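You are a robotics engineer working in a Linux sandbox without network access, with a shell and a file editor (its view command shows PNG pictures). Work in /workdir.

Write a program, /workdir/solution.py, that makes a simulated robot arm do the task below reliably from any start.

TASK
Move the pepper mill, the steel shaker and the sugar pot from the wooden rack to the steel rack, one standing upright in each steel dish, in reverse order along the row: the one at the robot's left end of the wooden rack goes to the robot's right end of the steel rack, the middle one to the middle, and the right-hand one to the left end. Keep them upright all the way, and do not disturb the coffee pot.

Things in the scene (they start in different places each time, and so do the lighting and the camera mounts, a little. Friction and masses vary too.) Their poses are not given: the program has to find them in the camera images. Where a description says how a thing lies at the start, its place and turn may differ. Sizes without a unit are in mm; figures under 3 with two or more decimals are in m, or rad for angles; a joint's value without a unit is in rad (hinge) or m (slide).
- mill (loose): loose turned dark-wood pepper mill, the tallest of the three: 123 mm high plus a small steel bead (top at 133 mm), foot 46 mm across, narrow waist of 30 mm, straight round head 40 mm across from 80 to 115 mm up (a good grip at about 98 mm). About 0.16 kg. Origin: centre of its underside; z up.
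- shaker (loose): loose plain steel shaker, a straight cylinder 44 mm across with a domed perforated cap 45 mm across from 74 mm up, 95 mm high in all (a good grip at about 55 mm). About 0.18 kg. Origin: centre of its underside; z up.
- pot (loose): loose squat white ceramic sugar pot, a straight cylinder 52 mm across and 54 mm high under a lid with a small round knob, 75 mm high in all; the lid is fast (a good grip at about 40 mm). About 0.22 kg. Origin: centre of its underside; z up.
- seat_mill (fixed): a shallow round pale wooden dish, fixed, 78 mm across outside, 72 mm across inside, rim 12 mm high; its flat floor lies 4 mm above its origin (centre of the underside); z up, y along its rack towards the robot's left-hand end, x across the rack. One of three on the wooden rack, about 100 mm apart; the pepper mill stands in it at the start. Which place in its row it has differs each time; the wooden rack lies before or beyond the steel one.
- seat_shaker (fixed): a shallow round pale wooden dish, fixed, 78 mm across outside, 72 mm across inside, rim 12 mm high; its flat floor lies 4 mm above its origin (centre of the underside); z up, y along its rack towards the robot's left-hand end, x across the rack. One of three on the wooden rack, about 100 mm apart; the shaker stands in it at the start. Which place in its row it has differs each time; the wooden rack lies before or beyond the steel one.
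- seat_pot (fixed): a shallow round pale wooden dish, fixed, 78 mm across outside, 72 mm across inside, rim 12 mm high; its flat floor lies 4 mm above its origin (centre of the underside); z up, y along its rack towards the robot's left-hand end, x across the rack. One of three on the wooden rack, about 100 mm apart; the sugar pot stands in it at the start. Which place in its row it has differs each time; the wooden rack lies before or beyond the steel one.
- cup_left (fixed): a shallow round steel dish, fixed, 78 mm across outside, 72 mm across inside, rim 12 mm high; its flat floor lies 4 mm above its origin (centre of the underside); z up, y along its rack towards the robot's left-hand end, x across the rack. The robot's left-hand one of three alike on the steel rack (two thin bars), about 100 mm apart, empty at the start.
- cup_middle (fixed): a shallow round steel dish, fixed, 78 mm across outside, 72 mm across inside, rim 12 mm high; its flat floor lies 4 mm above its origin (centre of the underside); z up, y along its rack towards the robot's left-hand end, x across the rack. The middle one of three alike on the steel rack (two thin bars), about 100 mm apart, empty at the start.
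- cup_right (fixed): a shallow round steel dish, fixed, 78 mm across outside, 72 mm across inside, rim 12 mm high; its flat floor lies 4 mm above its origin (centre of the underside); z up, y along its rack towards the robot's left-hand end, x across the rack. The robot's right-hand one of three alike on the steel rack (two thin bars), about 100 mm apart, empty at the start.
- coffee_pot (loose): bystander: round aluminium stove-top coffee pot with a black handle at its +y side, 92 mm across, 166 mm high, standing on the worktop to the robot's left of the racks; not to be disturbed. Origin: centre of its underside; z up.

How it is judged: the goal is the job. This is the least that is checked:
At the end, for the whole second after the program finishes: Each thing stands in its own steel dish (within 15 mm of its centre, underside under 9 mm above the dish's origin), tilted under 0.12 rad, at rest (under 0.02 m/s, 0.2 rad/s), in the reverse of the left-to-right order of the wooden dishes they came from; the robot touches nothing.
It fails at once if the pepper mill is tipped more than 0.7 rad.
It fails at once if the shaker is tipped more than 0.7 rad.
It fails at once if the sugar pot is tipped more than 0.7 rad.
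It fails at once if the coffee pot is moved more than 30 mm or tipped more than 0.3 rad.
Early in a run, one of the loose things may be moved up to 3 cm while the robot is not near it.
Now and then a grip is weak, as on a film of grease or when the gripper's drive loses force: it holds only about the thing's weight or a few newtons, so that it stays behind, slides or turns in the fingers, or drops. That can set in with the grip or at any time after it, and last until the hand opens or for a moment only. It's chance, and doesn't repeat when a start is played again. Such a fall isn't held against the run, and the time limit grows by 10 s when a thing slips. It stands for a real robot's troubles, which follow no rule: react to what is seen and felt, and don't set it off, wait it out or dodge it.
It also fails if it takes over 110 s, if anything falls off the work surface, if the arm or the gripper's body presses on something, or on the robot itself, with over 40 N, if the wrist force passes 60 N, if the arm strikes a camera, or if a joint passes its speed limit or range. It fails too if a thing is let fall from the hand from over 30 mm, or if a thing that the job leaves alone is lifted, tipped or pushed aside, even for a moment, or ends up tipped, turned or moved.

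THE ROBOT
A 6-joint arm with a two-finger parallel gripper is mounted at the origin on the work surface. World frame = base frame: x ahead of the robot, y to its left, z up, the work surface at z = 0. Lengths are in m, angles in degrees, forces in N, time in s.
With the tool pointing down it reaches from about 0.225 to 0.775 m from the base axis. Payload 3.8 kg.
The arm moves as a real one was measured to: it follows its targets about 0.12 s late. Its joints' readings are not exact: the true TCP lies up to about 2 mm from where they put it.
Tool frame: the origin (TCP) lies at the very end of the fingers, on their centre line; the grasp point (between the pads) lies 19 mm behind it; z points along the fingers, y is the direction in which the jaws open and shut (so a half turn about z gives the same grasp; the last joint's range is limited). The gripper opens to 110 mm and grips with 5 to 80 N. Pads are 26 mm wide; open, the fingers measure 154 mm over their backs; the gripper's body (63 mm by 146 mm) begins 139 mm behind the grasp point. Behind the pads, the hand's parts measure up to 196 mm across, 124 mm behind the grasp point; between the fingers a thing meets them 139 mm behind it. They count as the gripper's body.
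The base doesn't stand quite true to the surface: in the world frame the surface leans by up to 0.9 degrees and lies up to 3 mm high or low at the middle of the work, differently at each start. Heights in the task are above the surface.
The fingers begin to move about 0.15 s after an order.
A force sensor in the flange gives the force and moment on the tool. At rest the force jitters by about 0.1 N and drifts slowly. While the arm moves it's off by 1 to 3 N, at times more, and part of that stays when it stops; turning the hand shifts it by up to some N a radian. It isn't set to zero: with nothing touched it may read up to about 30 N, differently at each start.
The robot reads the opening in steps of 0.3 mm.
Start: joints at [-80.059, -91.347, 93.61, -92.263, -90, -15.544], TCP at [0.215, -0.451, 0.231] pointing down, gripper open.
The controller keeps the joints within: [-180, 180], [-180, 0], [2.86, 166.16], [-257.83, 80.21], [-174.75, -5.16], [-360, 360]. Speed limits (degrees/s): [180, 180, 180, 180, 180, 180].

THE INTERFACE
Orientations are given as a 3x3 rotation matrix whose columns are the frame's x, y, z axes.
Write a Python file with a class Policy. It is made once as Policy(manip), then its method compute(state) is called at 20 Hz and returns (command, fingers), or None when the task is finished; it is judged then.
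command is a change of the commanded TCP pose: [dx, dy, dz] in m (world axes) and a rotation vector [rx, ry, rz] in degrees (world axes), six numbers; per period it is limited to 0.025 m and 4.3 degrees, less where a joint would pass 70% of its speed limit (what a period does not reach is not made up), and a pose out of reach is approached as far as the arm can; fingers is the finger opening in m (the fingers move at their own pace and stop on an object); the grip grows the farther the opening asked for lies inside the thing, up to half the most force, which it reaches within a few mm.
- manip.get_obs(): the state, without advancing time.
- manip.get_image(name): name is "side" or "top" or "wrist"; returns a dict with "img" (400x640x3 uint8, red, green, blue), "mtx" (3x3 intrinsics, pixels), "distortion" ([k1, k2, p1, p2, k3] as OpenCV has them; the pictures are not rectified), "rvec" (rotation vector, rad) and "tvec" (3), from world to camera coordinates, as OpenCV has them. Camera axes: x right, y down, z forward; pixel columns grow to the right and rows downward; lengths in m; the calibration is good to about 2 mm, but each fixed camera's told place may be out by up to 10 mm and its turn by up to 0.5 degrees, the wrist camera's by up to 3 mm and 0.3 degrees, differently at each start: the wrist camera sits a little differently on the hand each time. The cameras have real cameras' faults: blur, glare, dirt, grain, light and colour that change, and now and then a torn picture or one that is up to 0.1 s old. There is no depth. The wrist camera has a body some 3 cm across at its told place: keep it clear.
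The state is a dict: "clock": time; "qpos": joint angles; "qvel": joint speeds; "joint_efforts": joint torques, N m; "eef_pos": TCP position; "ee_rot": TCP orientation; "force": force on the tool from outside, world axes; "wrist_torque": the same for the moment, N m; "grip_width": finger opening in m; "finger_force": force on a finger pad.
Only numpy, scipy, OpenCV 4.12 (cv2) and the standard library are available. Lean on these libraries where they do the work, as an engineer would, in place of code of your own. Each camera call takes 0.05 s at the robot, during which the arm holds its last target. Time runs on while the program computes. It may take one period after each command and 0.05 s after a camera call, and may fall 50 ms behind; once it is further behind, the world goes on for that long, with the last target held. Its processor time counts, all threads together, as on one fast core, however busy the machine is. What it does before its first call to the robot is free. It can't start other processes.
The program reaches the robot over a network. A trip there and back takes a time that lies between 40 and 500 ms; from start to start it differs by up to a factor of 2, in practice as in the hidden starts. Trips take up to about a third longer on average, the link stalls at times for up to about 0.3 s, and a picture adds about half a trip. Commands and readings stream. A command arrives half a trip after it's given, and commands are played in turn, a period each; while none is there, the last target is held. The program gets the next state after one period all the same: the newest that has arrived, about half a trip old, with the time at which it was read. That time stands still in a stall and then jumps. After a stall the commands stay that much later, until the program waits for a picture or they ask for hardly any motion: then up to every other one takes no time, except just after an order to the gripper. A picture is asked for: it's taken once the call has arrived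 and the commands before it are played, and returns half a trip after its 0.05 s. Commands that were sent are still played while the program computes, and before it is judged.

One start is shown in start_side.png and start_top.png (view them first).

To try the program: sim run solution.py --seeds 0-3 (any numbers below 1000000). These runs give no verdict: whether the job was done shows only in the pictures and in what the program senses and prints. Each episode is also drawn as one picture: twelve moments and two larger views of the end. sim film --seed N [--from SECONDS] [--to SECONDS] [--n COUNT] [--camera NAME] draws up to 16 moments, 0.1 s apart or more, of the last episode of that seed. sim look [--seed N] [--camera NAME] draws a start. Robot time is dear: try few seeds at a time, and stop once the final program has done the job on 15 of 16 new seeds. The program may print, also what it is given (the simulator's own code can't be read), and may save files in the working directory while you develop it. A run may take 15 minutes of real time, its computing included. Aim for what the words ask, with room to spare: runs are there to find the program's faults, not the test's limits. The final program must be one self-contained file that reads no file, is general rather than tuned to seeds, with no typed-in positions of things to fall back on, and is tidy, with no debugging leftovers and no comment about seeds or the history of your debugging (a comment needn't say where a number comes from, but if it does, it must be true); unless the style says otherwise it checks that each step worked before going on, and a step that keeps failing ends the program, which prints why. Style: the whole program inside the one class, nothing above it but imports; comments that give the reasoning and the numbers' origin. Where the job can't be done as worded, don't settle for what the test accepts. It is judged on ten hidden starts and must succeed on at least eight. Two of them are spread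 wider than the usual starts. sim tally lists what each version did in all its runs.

View /workdir/start_side.png

View /workdir/start_top.png

```bash
cd /workdir; ls -la; sim --help; sim run --help; sim look --help; sim film --help; nproc; python3 -c "import cv2,scipy,numpy;print(cv2.__version__,scipy.__version__,numpy.__version__)"
```

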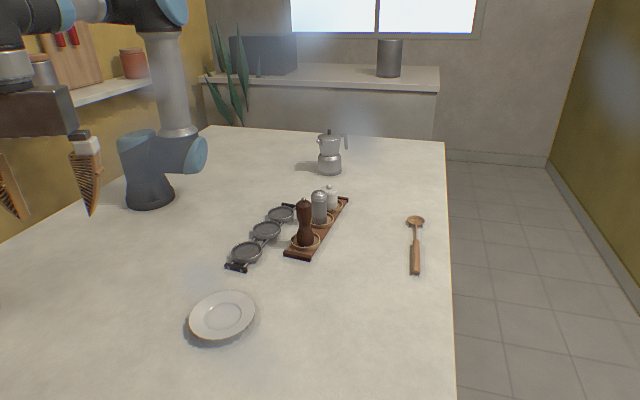

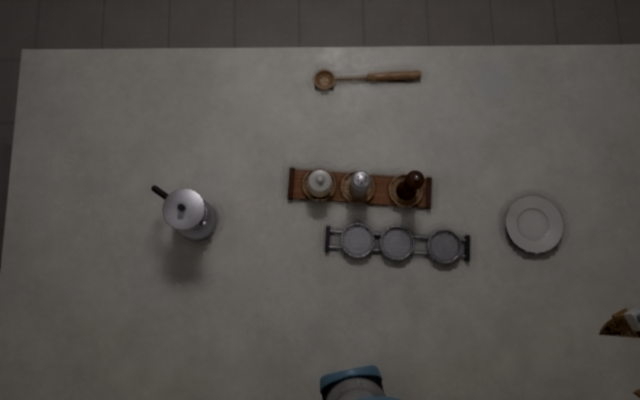

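```text
total 556
drwxr-xr-x  3 agent agent   4096 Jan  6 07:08 .
drwxr-xr-x 23 root  root    4096 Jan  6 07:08 ..
drwxr-xr-x  2 agent agent   4096 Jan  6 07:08 pics
-rw-r--r--  1 agent agent 338293 Jan  1  1970 start_side.png
-rw-r--r--  1 agent agent 214498 Jan  1  1970 start_top.png
usage: sim [-h] {run,look,film,tally} ...

positional arguments:
  {run,look,film,tally}

options:
  -h, --help            show this help message and exit
usage: sim run [-h] [--seeds SEEDS] [--film] program

positional arguments:
  program

options:
  -h, --help     show this help message and exit
  --seeds SEEDS
  --film
usage: sim look [-h] [--seed SEED] [--camera CAMERA]

options:
  -h, --help       show this help message and exit
  --seed SEED
  --camera CAMERA
usage: sim film [-h] [--seed SEED] [--from START] [--to STOP] [--n N]
                [--camera CAMERA]

options:
  -h, --help       show this help message and exit
  --seed SEED
  --from START
  --to STOP
  --n N
  --camera CAMERA
4
4.12.0 1.16.1 2.3.5
```

```bash
cd /workdir; for s in 1 2 3 4 5 6; do sim look --seed $s --camera top; done; sim look --seed 1 --camera wrist; sim look --seed 1; ls pics; sim tally
```

```text
picture: /workdir/pics/look_1.png
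picture: /workdir/pics/look_2.png
picture: /workdir/pics/look_3.png
picture: /workdir/pics/look_4.png
picture: /workdir/pics/look_5.png
picture: /workdir/pics/look_6.png
picture: /workdir/pics/look_7.png
picture: /workdir/pics/look_8.png
look_1.png
look_2.png
look_3.png
look_4.png
look_5.png
look_6.png
look_7.png
look_8.png
no runs yet
```

```bash
cd /workdir; for s in 7 8 9 10 11 12; do sim look --seed $s --camera top; done; python3 -c "
import cv2,numpy as np
im=[cv2.imread(f'pics/look_{i}.png') for i in [1,2,3,4,5,6,9,10,11,12,13,14]]
print([i.shape for i in im])
cv2.imwrite('m.png',np.vstack([np.hstack(im[i:i+3]) for i in (0,3,6,9)]))"
```

View /workdir/m.png

View /workdir/pics/look_7.png

```text
picture: /workdir/pics/look_9.png
picture: /workdir/pics/look_10.png
picture: /workdir/pics/look_11.png
picture: /workdir/pics/look_12.png
picture: /workdir/pics/look_13.png
picture: /workdir/pics/look_14.png
[(400, 640, 3), (400, 640, 3), (400, 640, 3), (400, 640, 3), (400, 640, 3), (400, 640, 3), (400, 640, 3), (400, 640, 3), (400, 640, 3), (400, 640, 3), (400, 640, 3), (400, 640, 3)]
```

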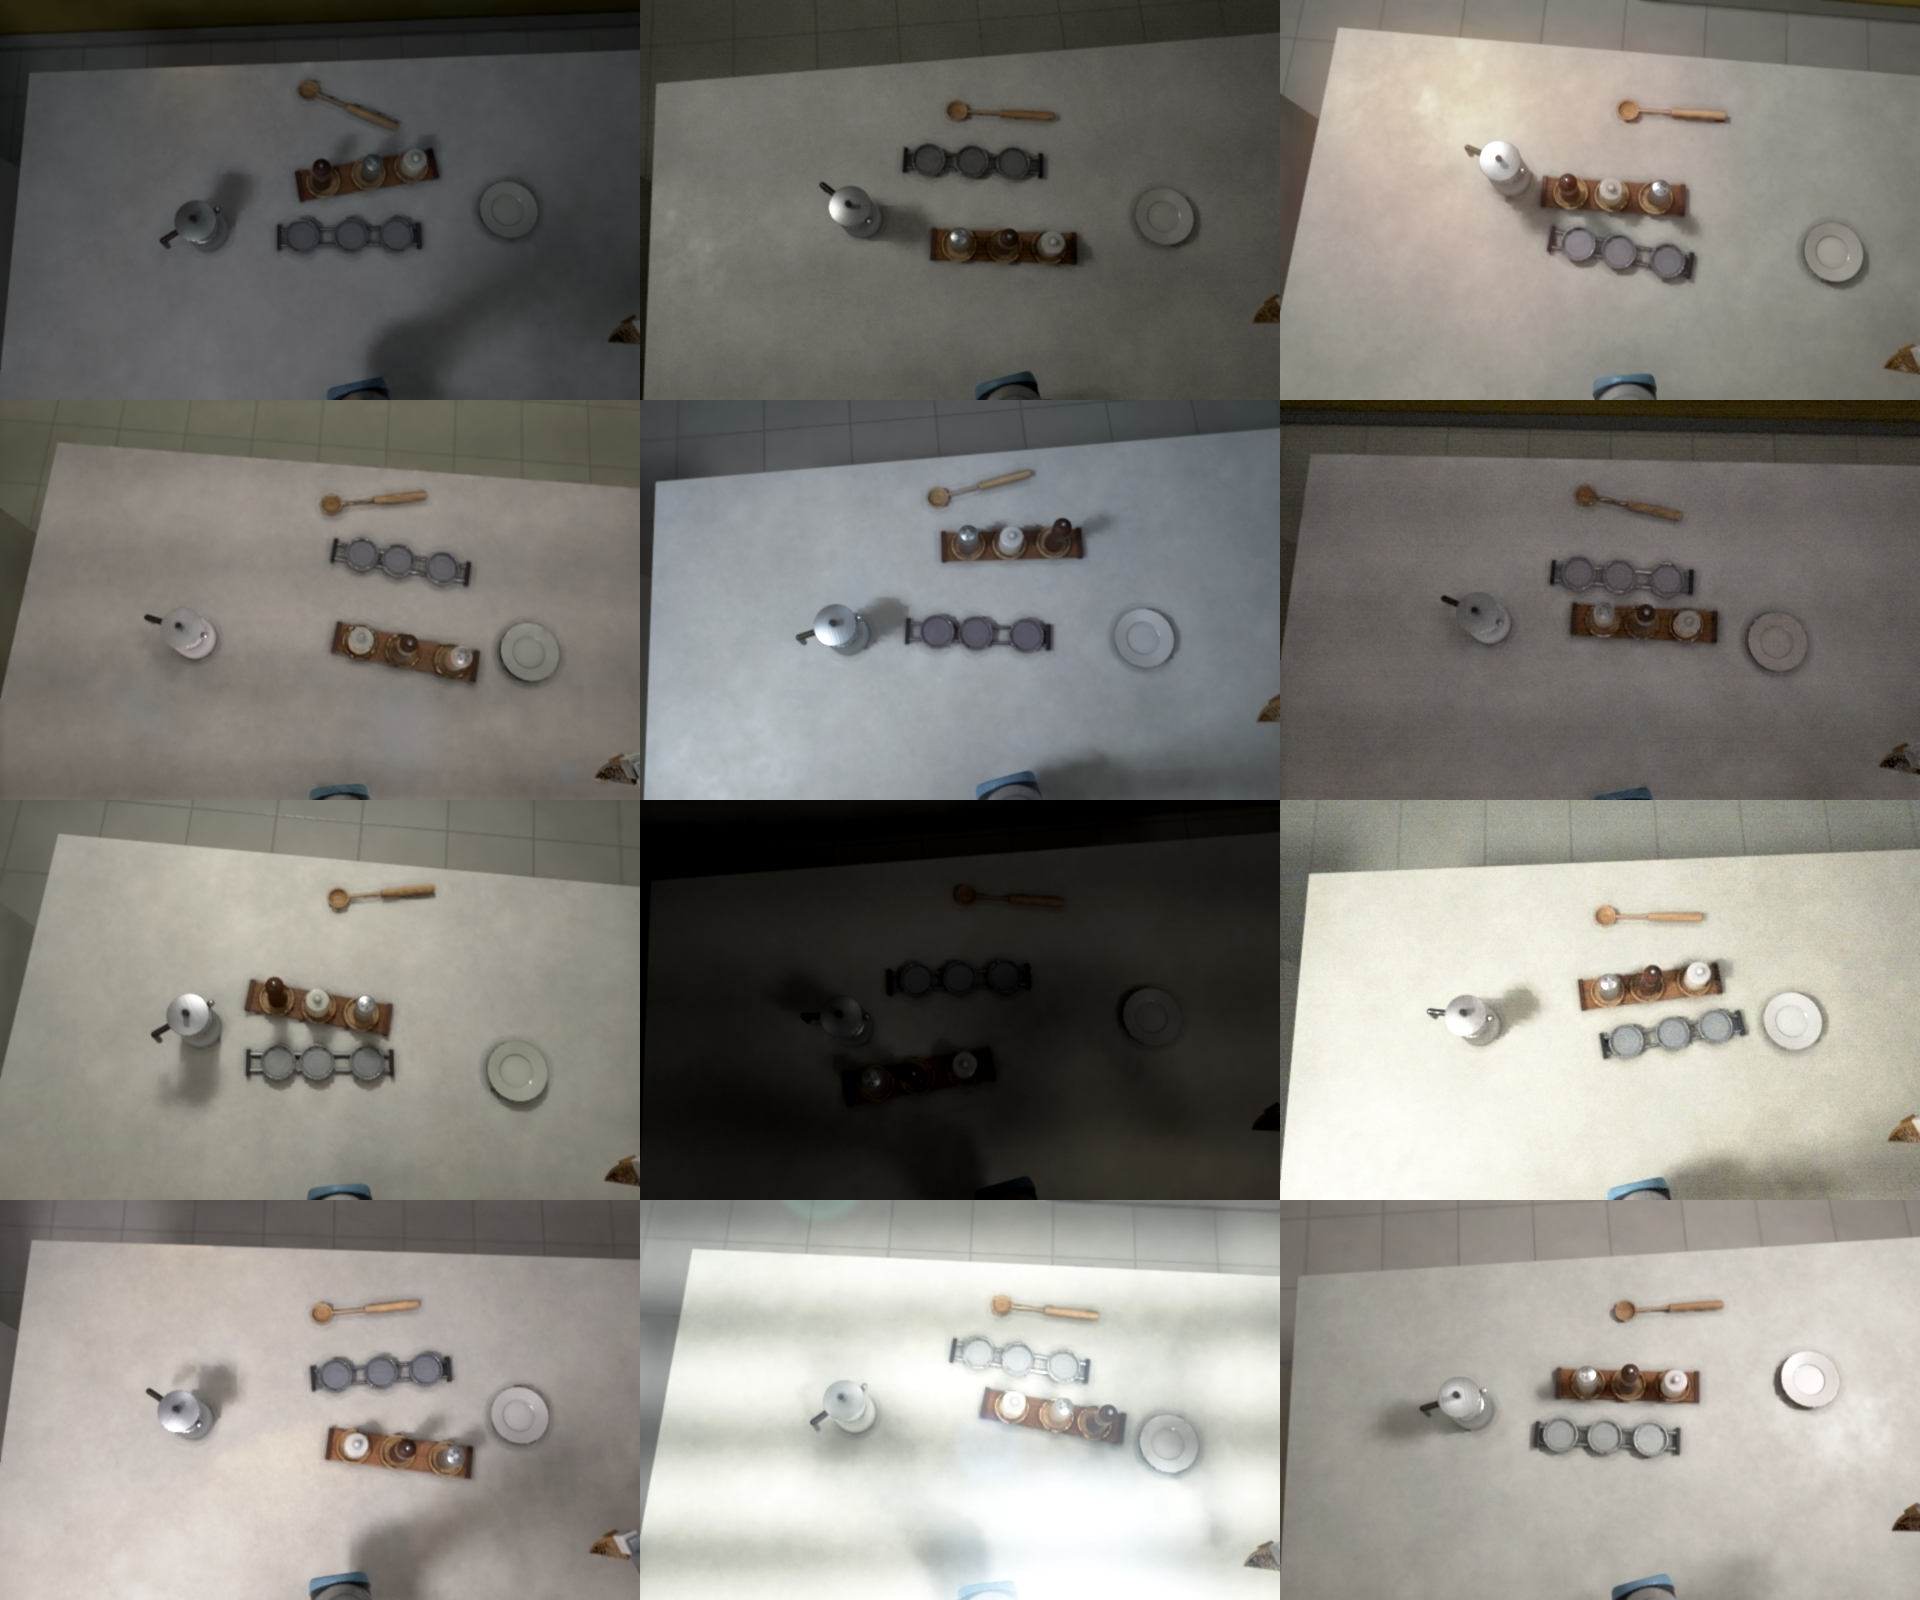

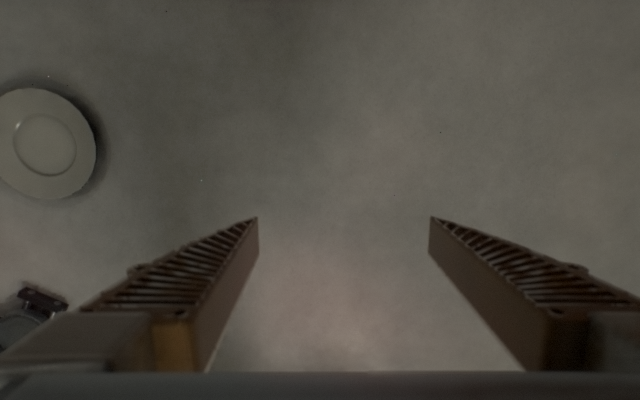

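```bash
cd /workdir; mkdir -p data; cat > probe.py <<'E'
import numpy as np, cv2, pickle, time
class Policy:
    def __init__(s,m):
        s.m=m; s.g=s.run()
    def compute(s,st):
        s.st=st
        return next(s.g,None)
    def run(s):
        np.set_printoptions(precision=4,suppress=True)
        print(s.st)
        for n in ('top','side','wrist'):
            d=s.m.get_image(n); R=cv2.Rodrigues(np.array(d['rvec'],float))[0]; C=-R.T@np.ravel(d['tvec'])
            print(n,d.keys(),d['mtx'],d['distortion'],C,R.T, s.m.get_obs()['clock'])
        E=np.array(s.st['ee_rot']); print('cam in tool',E.T@(C-s.st['eef_pos']),E.T@R.T)
        for i in range(30):
            yield np.array([0,0,.005 if i<10 else 0,0,0,0]),.11 if i<5 else .05
            print(s.st['clock'],s.st['eef_pos'],s.st['grip_width'],s.st['force'],s.st['finger_force'])
E
sim run probe.py --seeds 1
```

```text
seed 1: ran (3.71 s)
  peaks (forces smoothed over 0.04 s; joint_speed as a share of its limit): {'wrist_N': 1.11, 'joint_speed': 0.08}
  printed:
    {'clock': 0.0, 'qpos': array([-80.0596, -91.3464,  93.6098, -92.2636, -90.0002, -15.5441]), 'qvel': array([-0.0112,  0.0214, -0.0271,  0.0118,  0.0665,  0.0418]), 'joint_efforts': array([  0.2879, -23.3351, -24.5705,  -2.8356,   0.0331,   0.0118]), 'eef_pos': array([ 0.2151, -0.4513,  0.2311]), 'ee_rot': array([[-0.4303,  0.9027, -0.    ],
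           [ 0.9027,  0.4303, -0.    ],
           [-0.    , -0.    , -1.    ]]), 'force': array([ 0.9451, -7.5032, -3.212 ]), 'wrist_torque': array([-0.0868, -0.0098,  0.0052]), 'finger_force': 0.0, 'grip_width': 0.110538}
    top dict_keys(['img', 'mtx', 'distortion', 'rvec', 'tvec']) [[535.39   0.   319.5 ]
     [  0.   535.39 199.5 ]
     [  0.     0.     1.  ]] [0. 0. 0. 0. 0.] [0.3088 0.0976 1.2189] [[-0.0378 -0.9746  0.2206]
     [-0.9992  0.0393  0.0026]
     [-0.0112 -0.2204 -0.9754]] 0.1833
    side dict_keys(['img', 'mtx', 'distortion', 'rvec', 'tvec']) [[366.35   0.   321.98]
     [  0.   366.46 193.03]
     [  0.     0.     1.  ]] [-0.0326  0.0369 -0.0002 -0.0002 -0.0128] [ 0.8586 -0.8739  0.5827] [[ 0.9665  0.0877 -0.2411]
     [ 0.2536 -0.4688  0.8461]
     [-0.0388 -0.8789 -0.4754]] 0.4417
    wrist dict_keys(['img', 'mtx', 'distortion', 'rvec', 'tvec']) [[358.9333   0.     319.5   ]
     [  0.     359.7222 199.5   ]
     [  0.       0.       1.    ]] [-0.0602  0.06    0.      0.      0.    ] [ 0.261  -0.5066  0.454 ] [[-0.9029 -0.4194 -0.0939]
     [-0.4298  0.8821  0.1927]
     [ 0.002   0.2144 -0.9767]] 0.7333
    cam in tool [-0.0696  0.0176 -0.2229] [[ 0.0005  0.9767  0.2144]
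     [-1.      0.001  -0.0019]
     [-0.002  -0.2144  0.9767]]
    0.7917 [ 0.2151 -0.4513  0.2311] 0.110538 [ 0.8957 -7.3484 -3.2098] 0.0
    0.8417 [ 0.2151 -0.4513  0.2311] 0.110538 [ 1.0579 -7.5047 -3.0918] 0.0
    0.8917 [ 0.2151 -0.4513  0.2311] 0.110538 [ 1.0174 -7.5611 -3.3969] 0.0
    0.9333 [ 0.2151 -0.4513  0.2312] 0.110538 [ 0.4962 -7.222  -4.4645] 0.0
    0.975 [ 0.2151 -0.4511  0.2324] 0.110538 [ 1.3857 -7.2716 -4.6974] 0.0
    1.0417 [ 0.2151 -0.4512  0.2369] 0.110538 [ 0.9    -7.8827 -2.7327] 0.0
    1.0917 [ 0.2151 -0.4513  0.2414] 0.110271 [ 0.3445 -6.8392 -3.4604] 0.0
    1.1333 [ 0.2151 -0.4513  0.2454] 0.11000399999999999 [ 0.6803 -6.7424 -3.6728] 0.0
    1.1917 [ 0.2151 -0.4514  0.2512] 0.11000399999999999 [ 0.6282 -6.9774 -3.8016] 0.0
    1.2417 [ 0.2151 -0.4514  0.2561] 0.11000399999999999 [ 1.0788 -6.9428 -4.0574] 0.0
    1.2917 [ 0.2152 -0.4514  0.2609] 0.10947 [ 0.9563 -7.1237 -1.5562] 0.0
    1.325 [ 0.2152 -0.4514  0.2638] 0.103062 [ 1.5309 -7.0391 -2.7891] 0.0
    1.3667 [ 0.2152 -0.4514  0.2675] 0.08997899999999999 [ 1.5172 -6.6635 -2.4731] 0.0
    1.4417 [ 0.2151 -0.4514  0.2745] 0.062478 [ 2.5983 -6.7731 -3.7838] 0.0
    1.4667 [ 0.2152 -0.4515  0.2766] 0.057405 [ 1.5194 -6.5971 -2.971 ] 0.0
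    1.5333 [ 0.2152 -0.4516  0.2798] 0.051798 [ 1.1453 -6.6328 -2.3884] 0.0
    1.5917 [ 0.2152 -0.4515  0.2807] 0.050462999999999994 [ 1.3227 -6.4351 -3.4762] 0.0
    1.6417 [ 0.2152 -0.4514  0.2809] 0.050196 [ 1.4494 -6.5161 -3.4499] 0.0
    1.6917 [ 0.2151 -0.4514  0.281 ] 0.050196 [ 1.4419 -7.0314 -3.5529] 0.0
    1.7417 [ 0.2151 -0.4514  0.2811] 0.049928999999999994 [ 1.326  -7.0843 -3.5049] 0.0
    1.7833 [ 0.2151 -0.4514  0.2811] 0.049928999999999994 [ 1.3802 -7.06   -3.5737] 0.0
    1.8417 [ 0.2151 -0.4513  0.2811] 0.049928999999999994 [ 1.3303 -7.0197 -3.4779] 0.0
    1.8917 [ 0.2151 -0.4513  0.2811] 0.049928999999999994 [ 1.3859 -7.068  -3.555 ] 0.0
    1.9417 [ 0.2151 -0.4513  0.2811] 0.049928999999999994 [ 1.4611 -7.0962 -3.4838] 0.0
    1.9917 [ 0.2151 -0.4513  0.2811] 0.049928999999999994 [ 1.3138 -6.985  -3.5555] 0.0
    2.0417 [ 0.2151 -0.4513  0.2811] 0.049928999999999994 [ 1.3117 -6.9631 -3.461 ] 0.0
    2.0833 [ 0.2151 -0.4513  0.2811] 0.049928999999999994 [ 1.3928 -6.9408 -3.4853] 0.0
    2.1333 [ 0.2151 -0.4513  0.2811] 0.049928999999999994 [ 1.2655 -7.0485 -3.407 ] 0.0
    2.1833 [ 0.2151 -0.4513  0.2811] 0.049928999999999994 [ 1.2533 -6.9422 -3.6714] 0.0
    2.2417 [ 0.2151 -0.4513  0.2811] 0.049928999999999994 [ 1.3842 -7.1569 -3.3864] 0.0
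seed 1 drawn, picture: /workdir/pics/film_1_1.png
1 run
```

```bash
cd /workdir; cat > probe.py <<'E'
import numpy as np, cv2, pickle, time, os
from scipy.spatial.transform import Rotation as Ro
class Policy:
    def __init__(s,m):
        s.m=m; s.g=s.run(); s.pics=[]
    def compute(s,st):
        s.st=st
        return next(s.g,None)
    def snap(s,n):
        d=s.m.get_image(n); d['name']=n; d['st']=s.m.get_obs(); s.pics.append(d)
    def move(s,p,R,v=.35):
        d=np.array(p)-s.p; r=Ro.from_matrix(R@s.R.T).as_rotvec(degrees=True)
        n=int(max(np.linalg.norm(d)/v*1.57/.05,np.linalg.norm(r)/2,10))
        u=np.diff(.5-.5*np.cos(np.linspace(0,np.pi,n+1)))
        for k in u: yield np.r_[d*k,r*k],.11
        s.p=np.array(p); s.R=R
        for i in range(7): yield np.zeros(6),.11
    def run(s):
        s.p=np.array(s.st['eef_pos']); s.R=np.array(s.st['ee_rot'])
        s.snap('top'); s.snap('side'); s.snap('top')
        R=np.array([[0,1,0],[1,0,0],[0,0,-1.]])
        for p in [(.5,-.05,.25),(.5,.07,.25),(.5,.19,.25),(.6,.07,.21)]:
            yield from s.move(p,R); s.snap('wrist')
            print(s.st['clock'],s.pics[-1]['st']['eef_pos']-p)
        k=len(os.listdir('data')); pickle.dump(s.pics,open(f'data/p{k}_{int(s.pics[0]["tvec"][0]*1e5)}.pk','wb'))
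E
sim run probe.py --seeds 1-3; sim run probe.py --seeds 8;  sim run probe.py --seeds 11; ls data
```

```text
seed 1: ran (8.56 s)
  peaks (forces smoothed over 0.04 s; joint_speed as a share of its limit): {'wrist_N': 2.57, 'joint_speed': 0.35}
  printed:
    3.2833 [-1.68468134e-06  1.83889643e-06 -2.33054301e-06]
    4.45 [-2.04346372e-07  2.12711682e-06 -2.42068910e-06]
    5.575 [-1.35265114e-06  8.82535738e-07 -4.68719468e-06]
    6.9 [-3.40773258e-07  1.10962520e-06 -1.05559162e-06]
seed 2: ran (8.42 s)
  peaks (forces smoothed over 0.04 s; joint_speed as a share of its limit): {'wrist_N': 2.54, 'joint_speed': 0.36}
  printed:
    3.275 [-7.03950152e-06 -2.31898766e-06 -2.42281570e-06]
    4.375 [-6.29650219e-06  2.92066447e-06  3.35788184e-06]
    5.4917 [-6.86181311e-06  4.39492398e-06 -4.37701961e-06]
    6.7833 [-4.73684893e-06 -5.52502588e-06 -4.57575819e-06]
seed 3: ran (9.08 s)
  peaks (forces smoothed over 0.04 s; joint_speed as a share of its limit): {'wrist_N': 2.6, 'joint_speed': 0.36}
  printed:
    3.4667 [2.09663989e-06 3.74001017e-07 3.57327359e-06]
    4.6583 [-2.04346372e-07  2.12711682e-06 -2.42068910e-06]
    5.8833 [2.66950052e-06 1.32648876e-06 1.21654032e-06]
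    7.2917 [3.73116807e-06 6.70016236e-07 1.44398849e-07]
seed 1 drawn, picture: /workdir/pics/film_4_1.png
seed 2 drawn, picture: /workdir/pics/film_4_2.png
seed 3 drawn, picture: /workdir/pics/film_4_3.png
3 run
seed 8: ran (8.18 s)
  peaks (forces smoothed over 0.04 s; joint_speed as a share of its limit): {'wrist_N': 3.09, 'joint_speed': 0.35}
  printed:
    3.1417 [-9.90371342e-06 -3.04946175e-06 -1.30304012e-05]
    4.2417 [-2.04346372e-07  2.12711682e-06 -2.42068910e-06]
    5.2917 [-1.35265114e-06  8.82535738e-07 -4.68719468e-06]
    6.6 [-3.87445115e-06 -5.61814128e-06 -6.94973505e-06]
seed 8 drawn, picture: /workdir/pics/film_5_8.png
1 run
seed 11: ran (8.87 s)
  peaks (forces smoothed over 0.04 s; joint_speed as a share of its limit): {'wrist_N': 2.6, 'joint_speed': 0.35}
  printed:
    3.3583 [-2.65818846e-06  2.21603606e-06  3.48100089e-06]
    4.575 [-5.45650314e-06 -3.07926501e-06  3.35788184e-06]
    5.7667 [-2.39033025e-06  7.67999836e-07  1.52670587e-06]
    7.15 [-4.73684893e-06 -5.52502588e-06 -4.57575819e-06]
seed 11 drawn, picture: /workdir/pics/film_6_11.png
1 run
p0_12293.pk
p1_13762.pk
p2_5441.pk
p3_12415.pk
p4_7197.pk
```

```bash
cd /workdir; cat > v.py <<'E'
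import pickle,glob,cv2,numpy as np
rows=[]
for f in sorted(glob.glob('data/p*.pk')):
    P=pickle.load(open(f,'rb'))
    rows.append(np.hstack([P[i]['img'][...,::-1] for i in (1,4,5)]))
cv2.imwrite('m.png',np.vstack(rows))
P=pickle.load(open(sorted(glob.glob('data/p*.pk'))[2],'rb'))
cv2.imwrite('m2.png',np.vstack([cv2.resize(P[i]['img'][...,::-1],None,fx=2.5,fy=2.5,interpolation=cv2.INTER_CUBIC) for i in (4,6)]))
E
python3 v.py
```

View /workdir/m.png

View /workdir/m2.png

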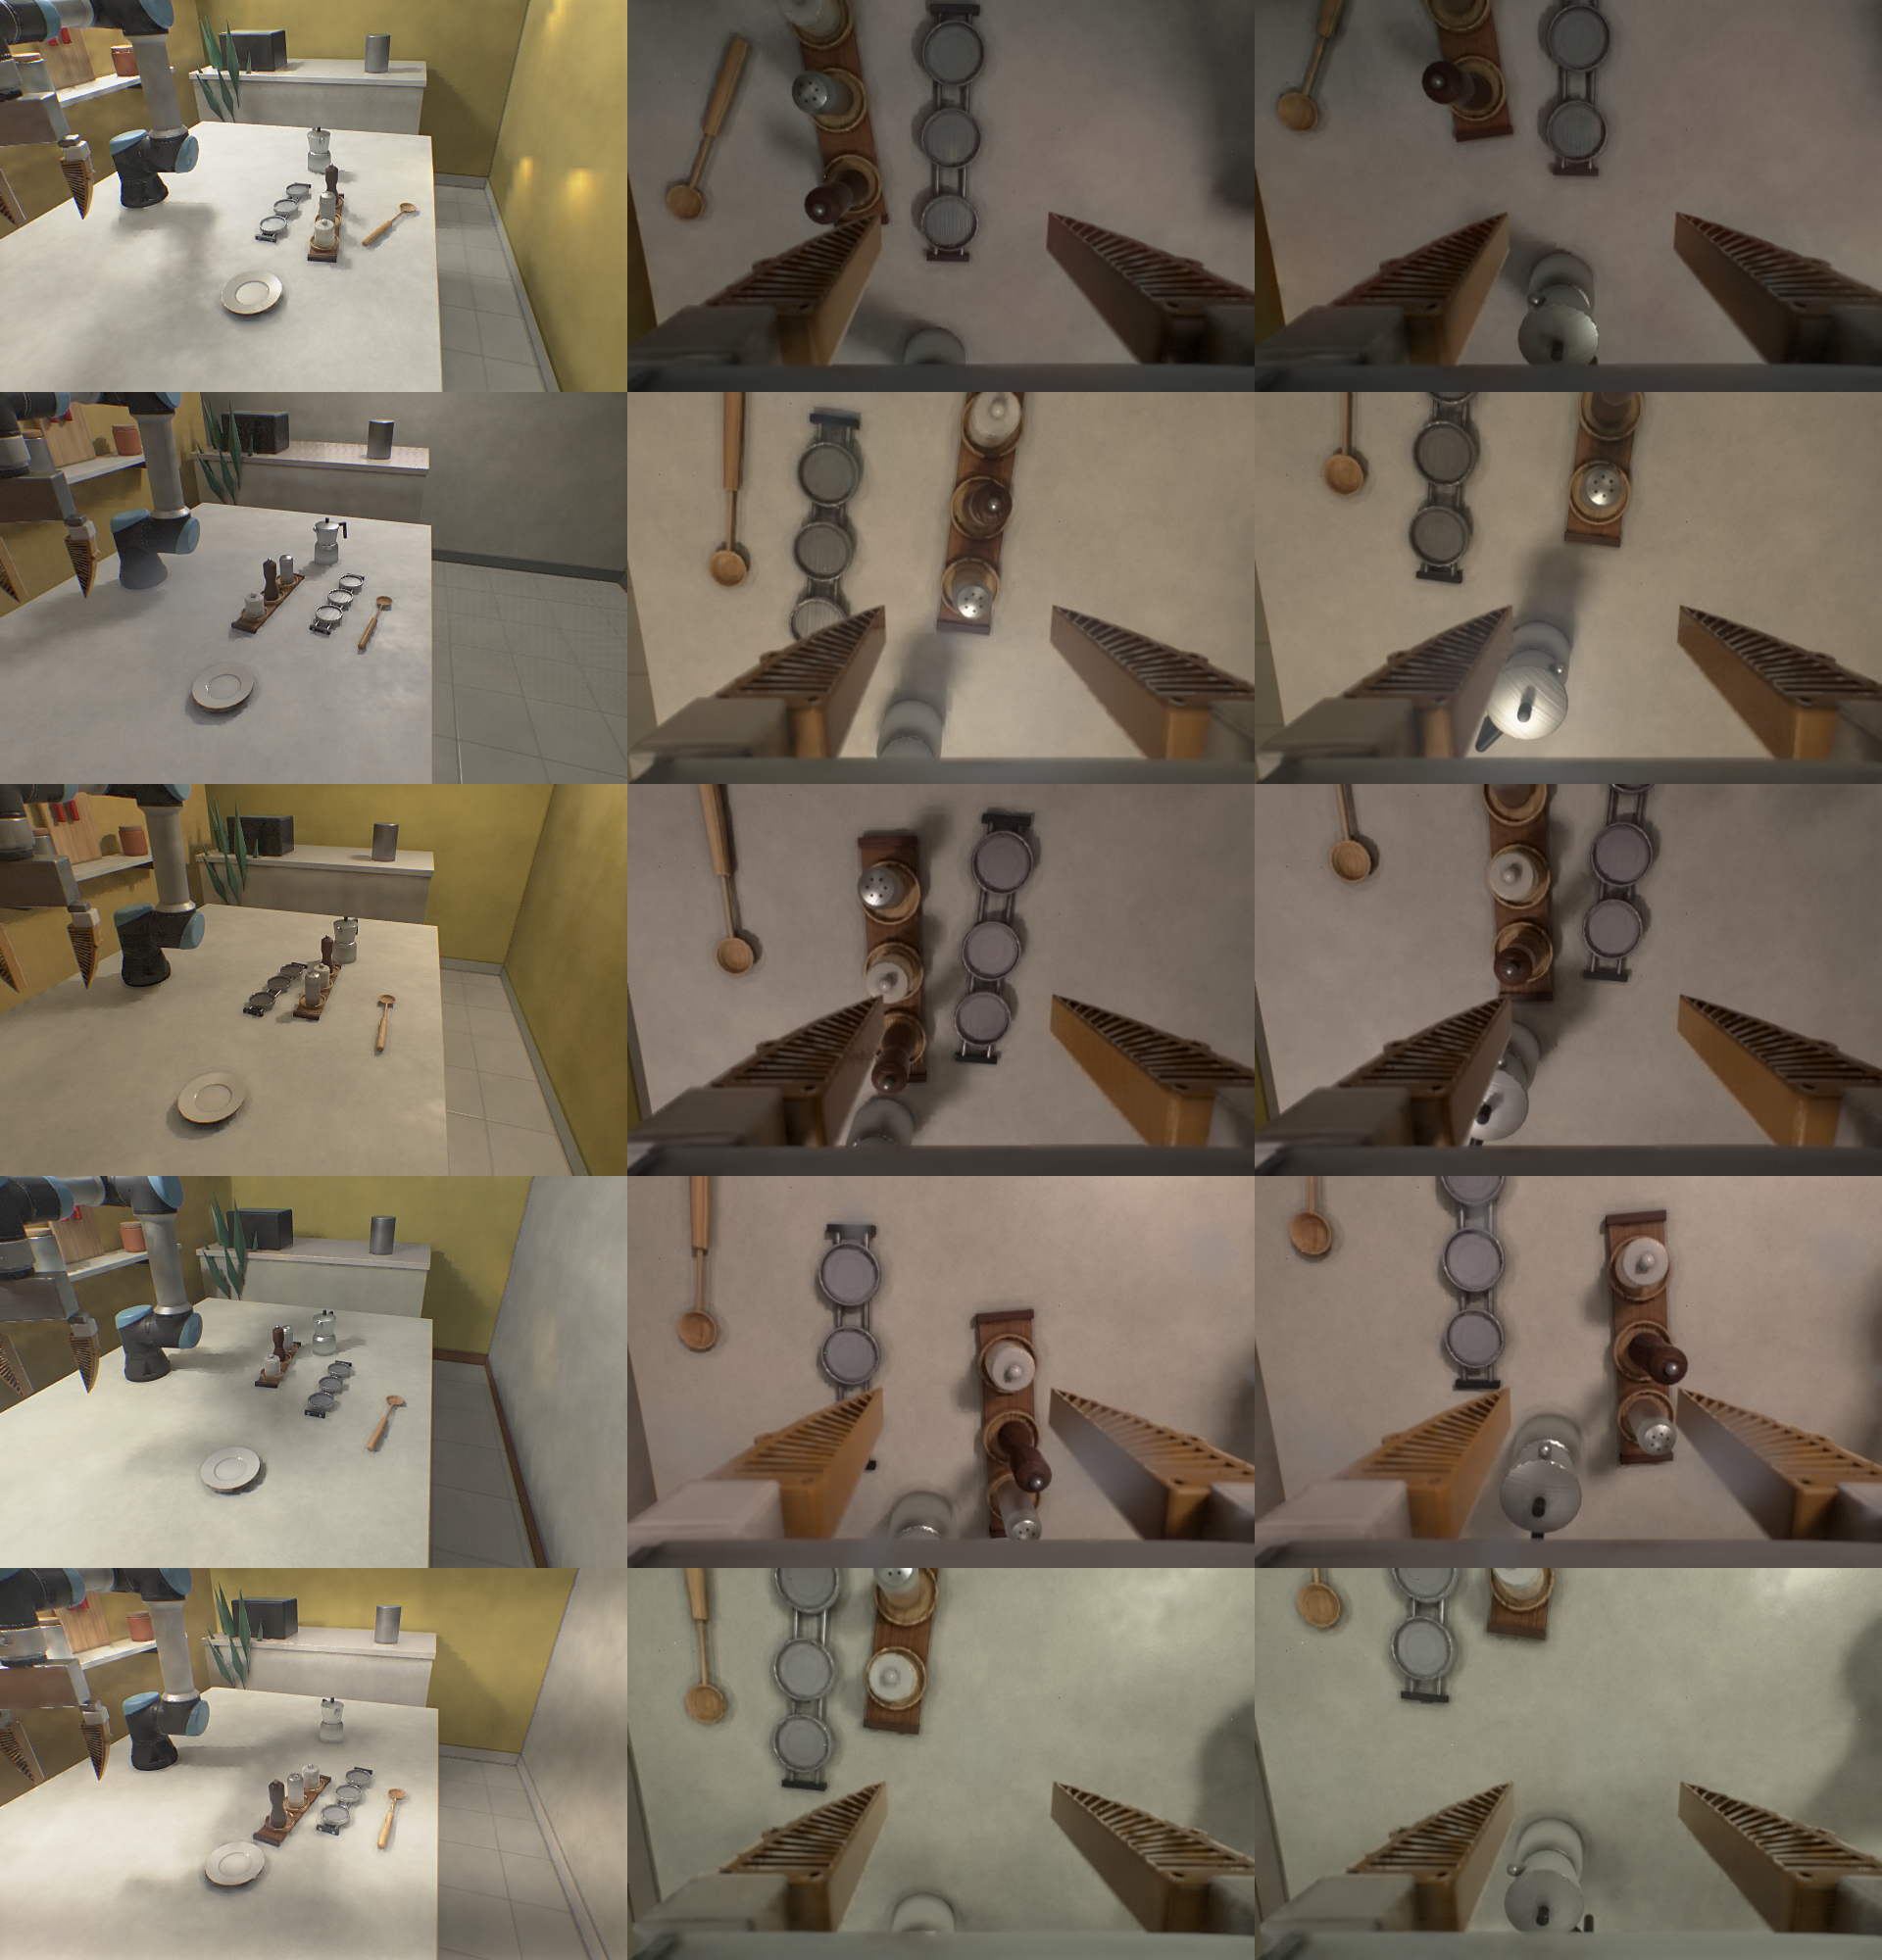

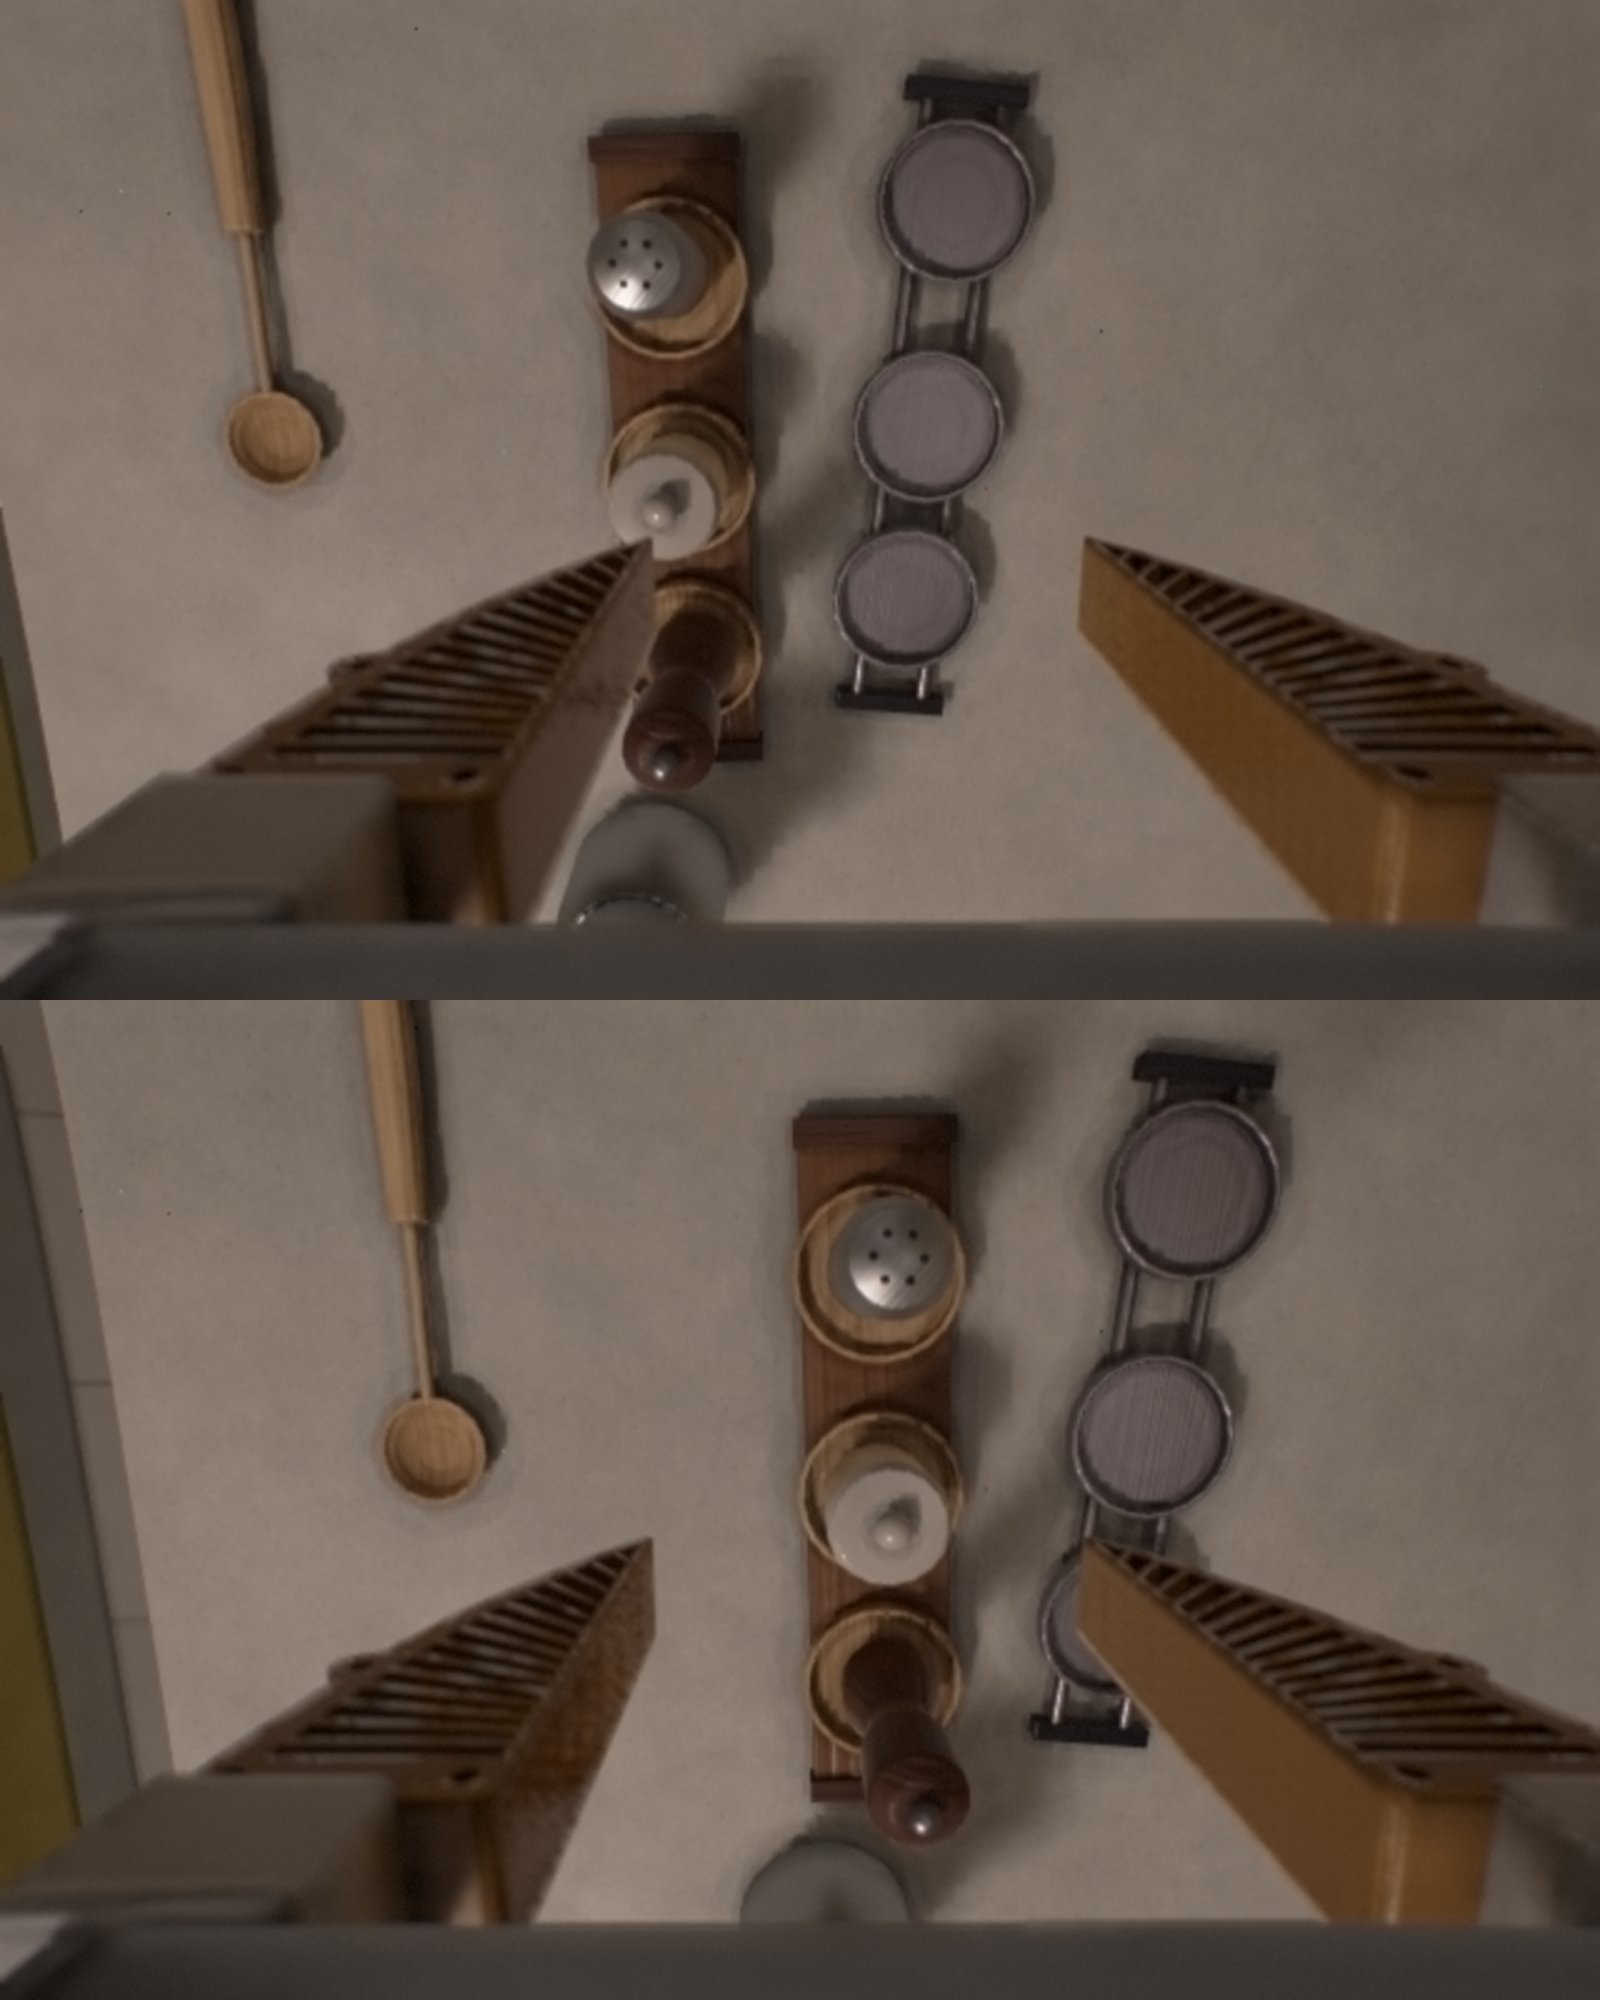

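```bash
cd /workdir; cat > vis.py <<'E'
import pickle,glob,cv2,numpy as np
from scipy import ndimage as ni
def prep(d):
    img=cv2.GaussianBlur(d['img'].astype(np.float32),(0,0),.6)
    L=np.log(img+.15*np.median(img)+2)
    m=np.ones((400,640),np.float32)
    if d['name']=='wrist':
        for poly in ([(266,208),(266,270),(222,400),(0,400),(0,315),(125,255)],[(424,208),(424,262),(520,400),(640,400),(640,280),(585,252)],[(0,360),(640,360),(640,400),(0,400)]):
            cv2.fillPoly(m,[np.array(poly)],0)
    m[:2]=m[-2:]=0;m[:,:2]=m[:,-2:]=0
    R=cv2.Rodrigues(np.array(d['rvec'],float))[0]; t=np.ravel(d['tvec'])
    return dict(L=L,m=m,R=R,t=t,K=np.array(d['mtx']),D=np.array(d['distortion']),C=-R.T@t,img=d['img'])
def proj(v,P):
    c=P@v['R'].T+v['t']; x=c[...,0]/c[...,2]; y=c[...,1]/c[...,2]; r=x*x+y*y;k=v['D']
    f=1+r*(k[0]+r*(k[1]+r*k[4])); K=v['K']
    return (K[0,0]*x*f+K[0,2]).astype(np.float32),(K[1,1]*y*f+K[1,2]).astype(np.float32)
def ringmap(views,c,half,res,z,r,eps=.03):
    n=int(r/res)+3
    xs=c[0]+res*np.arange(-int(half[0]/res)-n,int(half[0]/res)+n+1); ys=c[1]+res*np.arange(-int(half[1]/res)-n,int(half[1]/res)+n+1)
    P=np.stack(np.broadcast_arrays(xs[:,None],ys[None],z),-1)
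    A=B=M=0
    for v in views:
        u,w=proj(v,P); L=cv2.remap(v['L'],u,w,1,borderMode=1); m=cv2.remap(v['m'],u,w,1)
        gx=cv2.Sobel(L,-1,0,1,scale=.125*.001/res);gy=cv2.Sobel(L,-1,1,0,scale=.125*.001/res)
        a=(gx*gx).sum(2);b=(gy*gy).sum(2);ab=(gx*gy).sum(2); w=m/(a+b+3*eps**2)
        A=A+(a-b)*w;B=B+2*ab*w;M=M+m
    i,j=np.mgrid[-n:n+1,-n:n+1]; k=np.exp(-.5*((np.hypot(i,j)-r/res)/.7)**2);k/=k.sum();th=2*np.arctan2(j,i)
    S=cv2.filter2D(A,-1,k*np.cos(th))+cv2.filter2D(B,-1,k*np.sin(th)); W=cv2.filter2D(M,-1,k)
    return (S/(W+.5))[n:-n,n:-n],xs[n:-n],ys[n:-n]
def peaks(S,xs,ys,n,w=15):
    i,j=np.nonzero(S==ni.maximum_filter(S,w)); o=np.argsort(-S[i,j])[:n]
    return [(xs[i[k]],ys[j[k]],S[i[k],j[k]]) for k in o]
E
cat > t.py <<'E'
from vis import *
np.set_printoptions(precision=3,suppress=True,linewidth=150)
ims=[]
for f in sorted(glob.glob('data/p*.pk')):
    P=pickle.load(open(f,'rb')); V=[prep(d) for d in P[3:]]
    S,xs,ys=ringmap(V,(.53,.05),(.25,.35),.002,.03,.0375)
    T,_,_=ringmap([prep(P[0])],(.53,.05),(.25,.35),.002,.03,.0375,.015)
    ims.append(np.hstack([S,T]))
    print(f, np.array(peaks(T,xs,ys,9)).T)
    for x,y,s in peaks(S,xs,ys,8):
        best=max((*(lambda q:(q[2],q[0],q[1]))(peaks(*ringmap(V,(x,y),(.008,.008),.001,z,r),1)[0]),z,r) for z in np.arange(.01,.05,.003) for r in (.033,.035,.036,.037,.038,.039,.04))
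        print(np.array([x,y,s]),np.array(best))
cv2.imwrite('m.png',np.clip(np.vstack(ims)*500,0,255))
E
time python3 t.py
```

View /workdir/m.png

```text
data/p0_12293.pk [[ 0.636  0.498  0.506  0.498  0.652  0.624  0.55   0.616  0.552]
 [-0.012  0.026  0.138 -0.07  -0.116  0.09   0.394  0.116  0.08 ]
 [ 0.408  0.392  0.37   0.36   0.357  0.296  0.279  0.244  0.238]]
[0.508 0.134 0.486] [0.664 0.507 0.135 0.025 0.037]
[0.506 0.024 0.481] [0.673 0.504 0.025 0.022 0.037]
[ 0.502 -0.078  0.473] [ 0.637  0.502 -0.078  0.022  0.037]
[ 0.662 -0.124  0.449] [ 0.553  0.663 -0.125  0.022  0.037]
[ 0.648 -0.024  0.445] [ 0.551  0.65  -0.024  0.022  0.037]
[0.634 0.08  0.384] [0.484 0.636 0.082 0.019 0.038]
[0.528 0.328 0.231] [0.317 0.526 0.336 0.016 0.04 ]
[0.566 0.068 0.207] [0.28  0.565 0.071 0.01  0.036]
data/p1_13762.pk [[ 0.694  0.68   0.666  0.49   0.478  0.464  0.598  0.49   0.458]
 [ 0.146  0.046 -0.048  0.092 -0.01  -0.108  0.348  0.126 -0.154]
 [ 0.477  0.476  0.412  0.374  0.333  0.331  0.28   0.274  0.263]]
[ 0.654 -0.044  0.499] [ 0.657  0.658 -0.046  0.019  0.037]
[0.668 0.05  0.493] [0.664 0.671 0.05  0.019 0.037]
[0.68 0.15 0.47] [0.606 0.685 0.151 0.019 0.037]
[ 0.456 -0.112  0.427] [ 0.564  0.454 -0.104  0.019  0.037]
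[ 0.468 -0.006  0.399] [ 0.547  0.466 -0.005  0.019  0.037]
[0.48  0.096 0.382] [0.51  0.478 0.097 0.019 0.038]
[0.728 0.092 0.169] [0.204 0.736 0.094 0.013 0.04 ]
[0.742 0.022 0.166] [0.196 0.74  0.021 0.031 0.04 ]
data/p2_5441.pk [[ 0.46   0.44   0.45   0.578  0.58   0.578  0.644  0.5    0.574]
 [ 0.142 -0.058  0.052 -0.022  0.174  0.078  0.352 -0.008 -0.064]
 [ 0.435  0.434  0.417  0.398  0.346  0.283  0.265  0.245  0.207]]
[ 0.58  -0.012  0.552] [ 0.663  0.58  -0.013  0.019  0.038]
[0.462 0.148 0.493] [0.695 0.46  0.153 0.022 0.037]
[0.454 0.058 0.473] [0.701 0.45  0.061 0.019 0.037]
[ 0.442 -0.05   0.47 ] [ 0.685  0.44  -0.049  0.019  0.037]
[0.574 0.178 0.408] [0.524 0.575 0.182 0.022 0.038]
[0.578 0.09  0.406] [0.528 0.578 0.089 0.019 0.039]
[0.598 0.308 0.26 ] [0.353 0.6   0.316 0.019 0.04 ]
[ 0.578 -0.05   0.222] [ 0.221  0.579 -0.049  0.028  0.038]
data/p3_12415.pk [[ 0.648  0.628  0.638  0.62   0.434  0.414  0.428  0.414  0.42 ]
 [ 0.172  0.068 -0.028 -0.036  0.088  0.268  0.066  0.196  0.162]
 [ 0.45   0.435  0.43   0.425  0.42   0.405  0.343  0.322  0.267]]
[0.43  0.09  0.452] [0.541 0.428 0.09  0.025 0.037]
[ 0.632 -0.024  0.444] [ 0.646  0.632 -0.024  0.022  0.037]
[0.634 0.078 0.419] [0.633 0.636 0.079 0.022 0.037]
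[0.422 0.19  0.417] [0.524 0.42  0.19  0.028 0.035]
[0.638 0.176 0.373] [0.601 0.636 0.172 0.034 0.033]
[0.414 0.28  0.273] [0.346 0.412 0.278 0.028 0.037]
[0.548 0.304 0.197] [0.244 0.545 0.312 0.016 0.037]
[0.508 0.064 0.143] [0.177 0.507 0.069 0.01  0.038]
data/p4_7197.pk [[ 0.56   0.67   0.668  0.686  0.54   0.548  0.694  0.524  0.542]
 [-0.016 -0.028 -0.126 -0.02  -0.202 -0.116  0.072  0.332 -0.222]
 [ 0.292  0.262  0.253  0.238  0.235  0.226  0.208  0.202  0.189]]
[ 0.576 -0.01   0.484] [ 0.583  0.575 -0.01   0.028  0.038]
[ 0.562 -0.11   0.432] [ 0.535  0.561 -0.111  0.019  0.038]
[ 0.68  -0.124  0.328] [ 0.558  0.676 -0.129  0.016  0.033]
[ 0.548 -0.2    0.322] [ 0.381  0.548 -0.198  0.046  0.037]
[0.692 0.074 0.309] [0.556 0.699 0.072 0.013 0.033]
[ 0.692 -0.022  0.298] [ 0.551  0.689 -0.024  0.016  0.033]
[ 0.542 -0.234  0.265] [ 0.272  0.542 -0.228  0.049  0.035]
[0.542 0.326 0.232] [0.326 0.542 0.332 0.022 0.04 ]
[ WARN:0@21.962] global loadsave.cpp:1063 imwrite_ Unsupported depth image for selected encoder is fallbacked to CV_8U.

real	0m22.090s
user	0m22.642s
sys	0m0.064s
```

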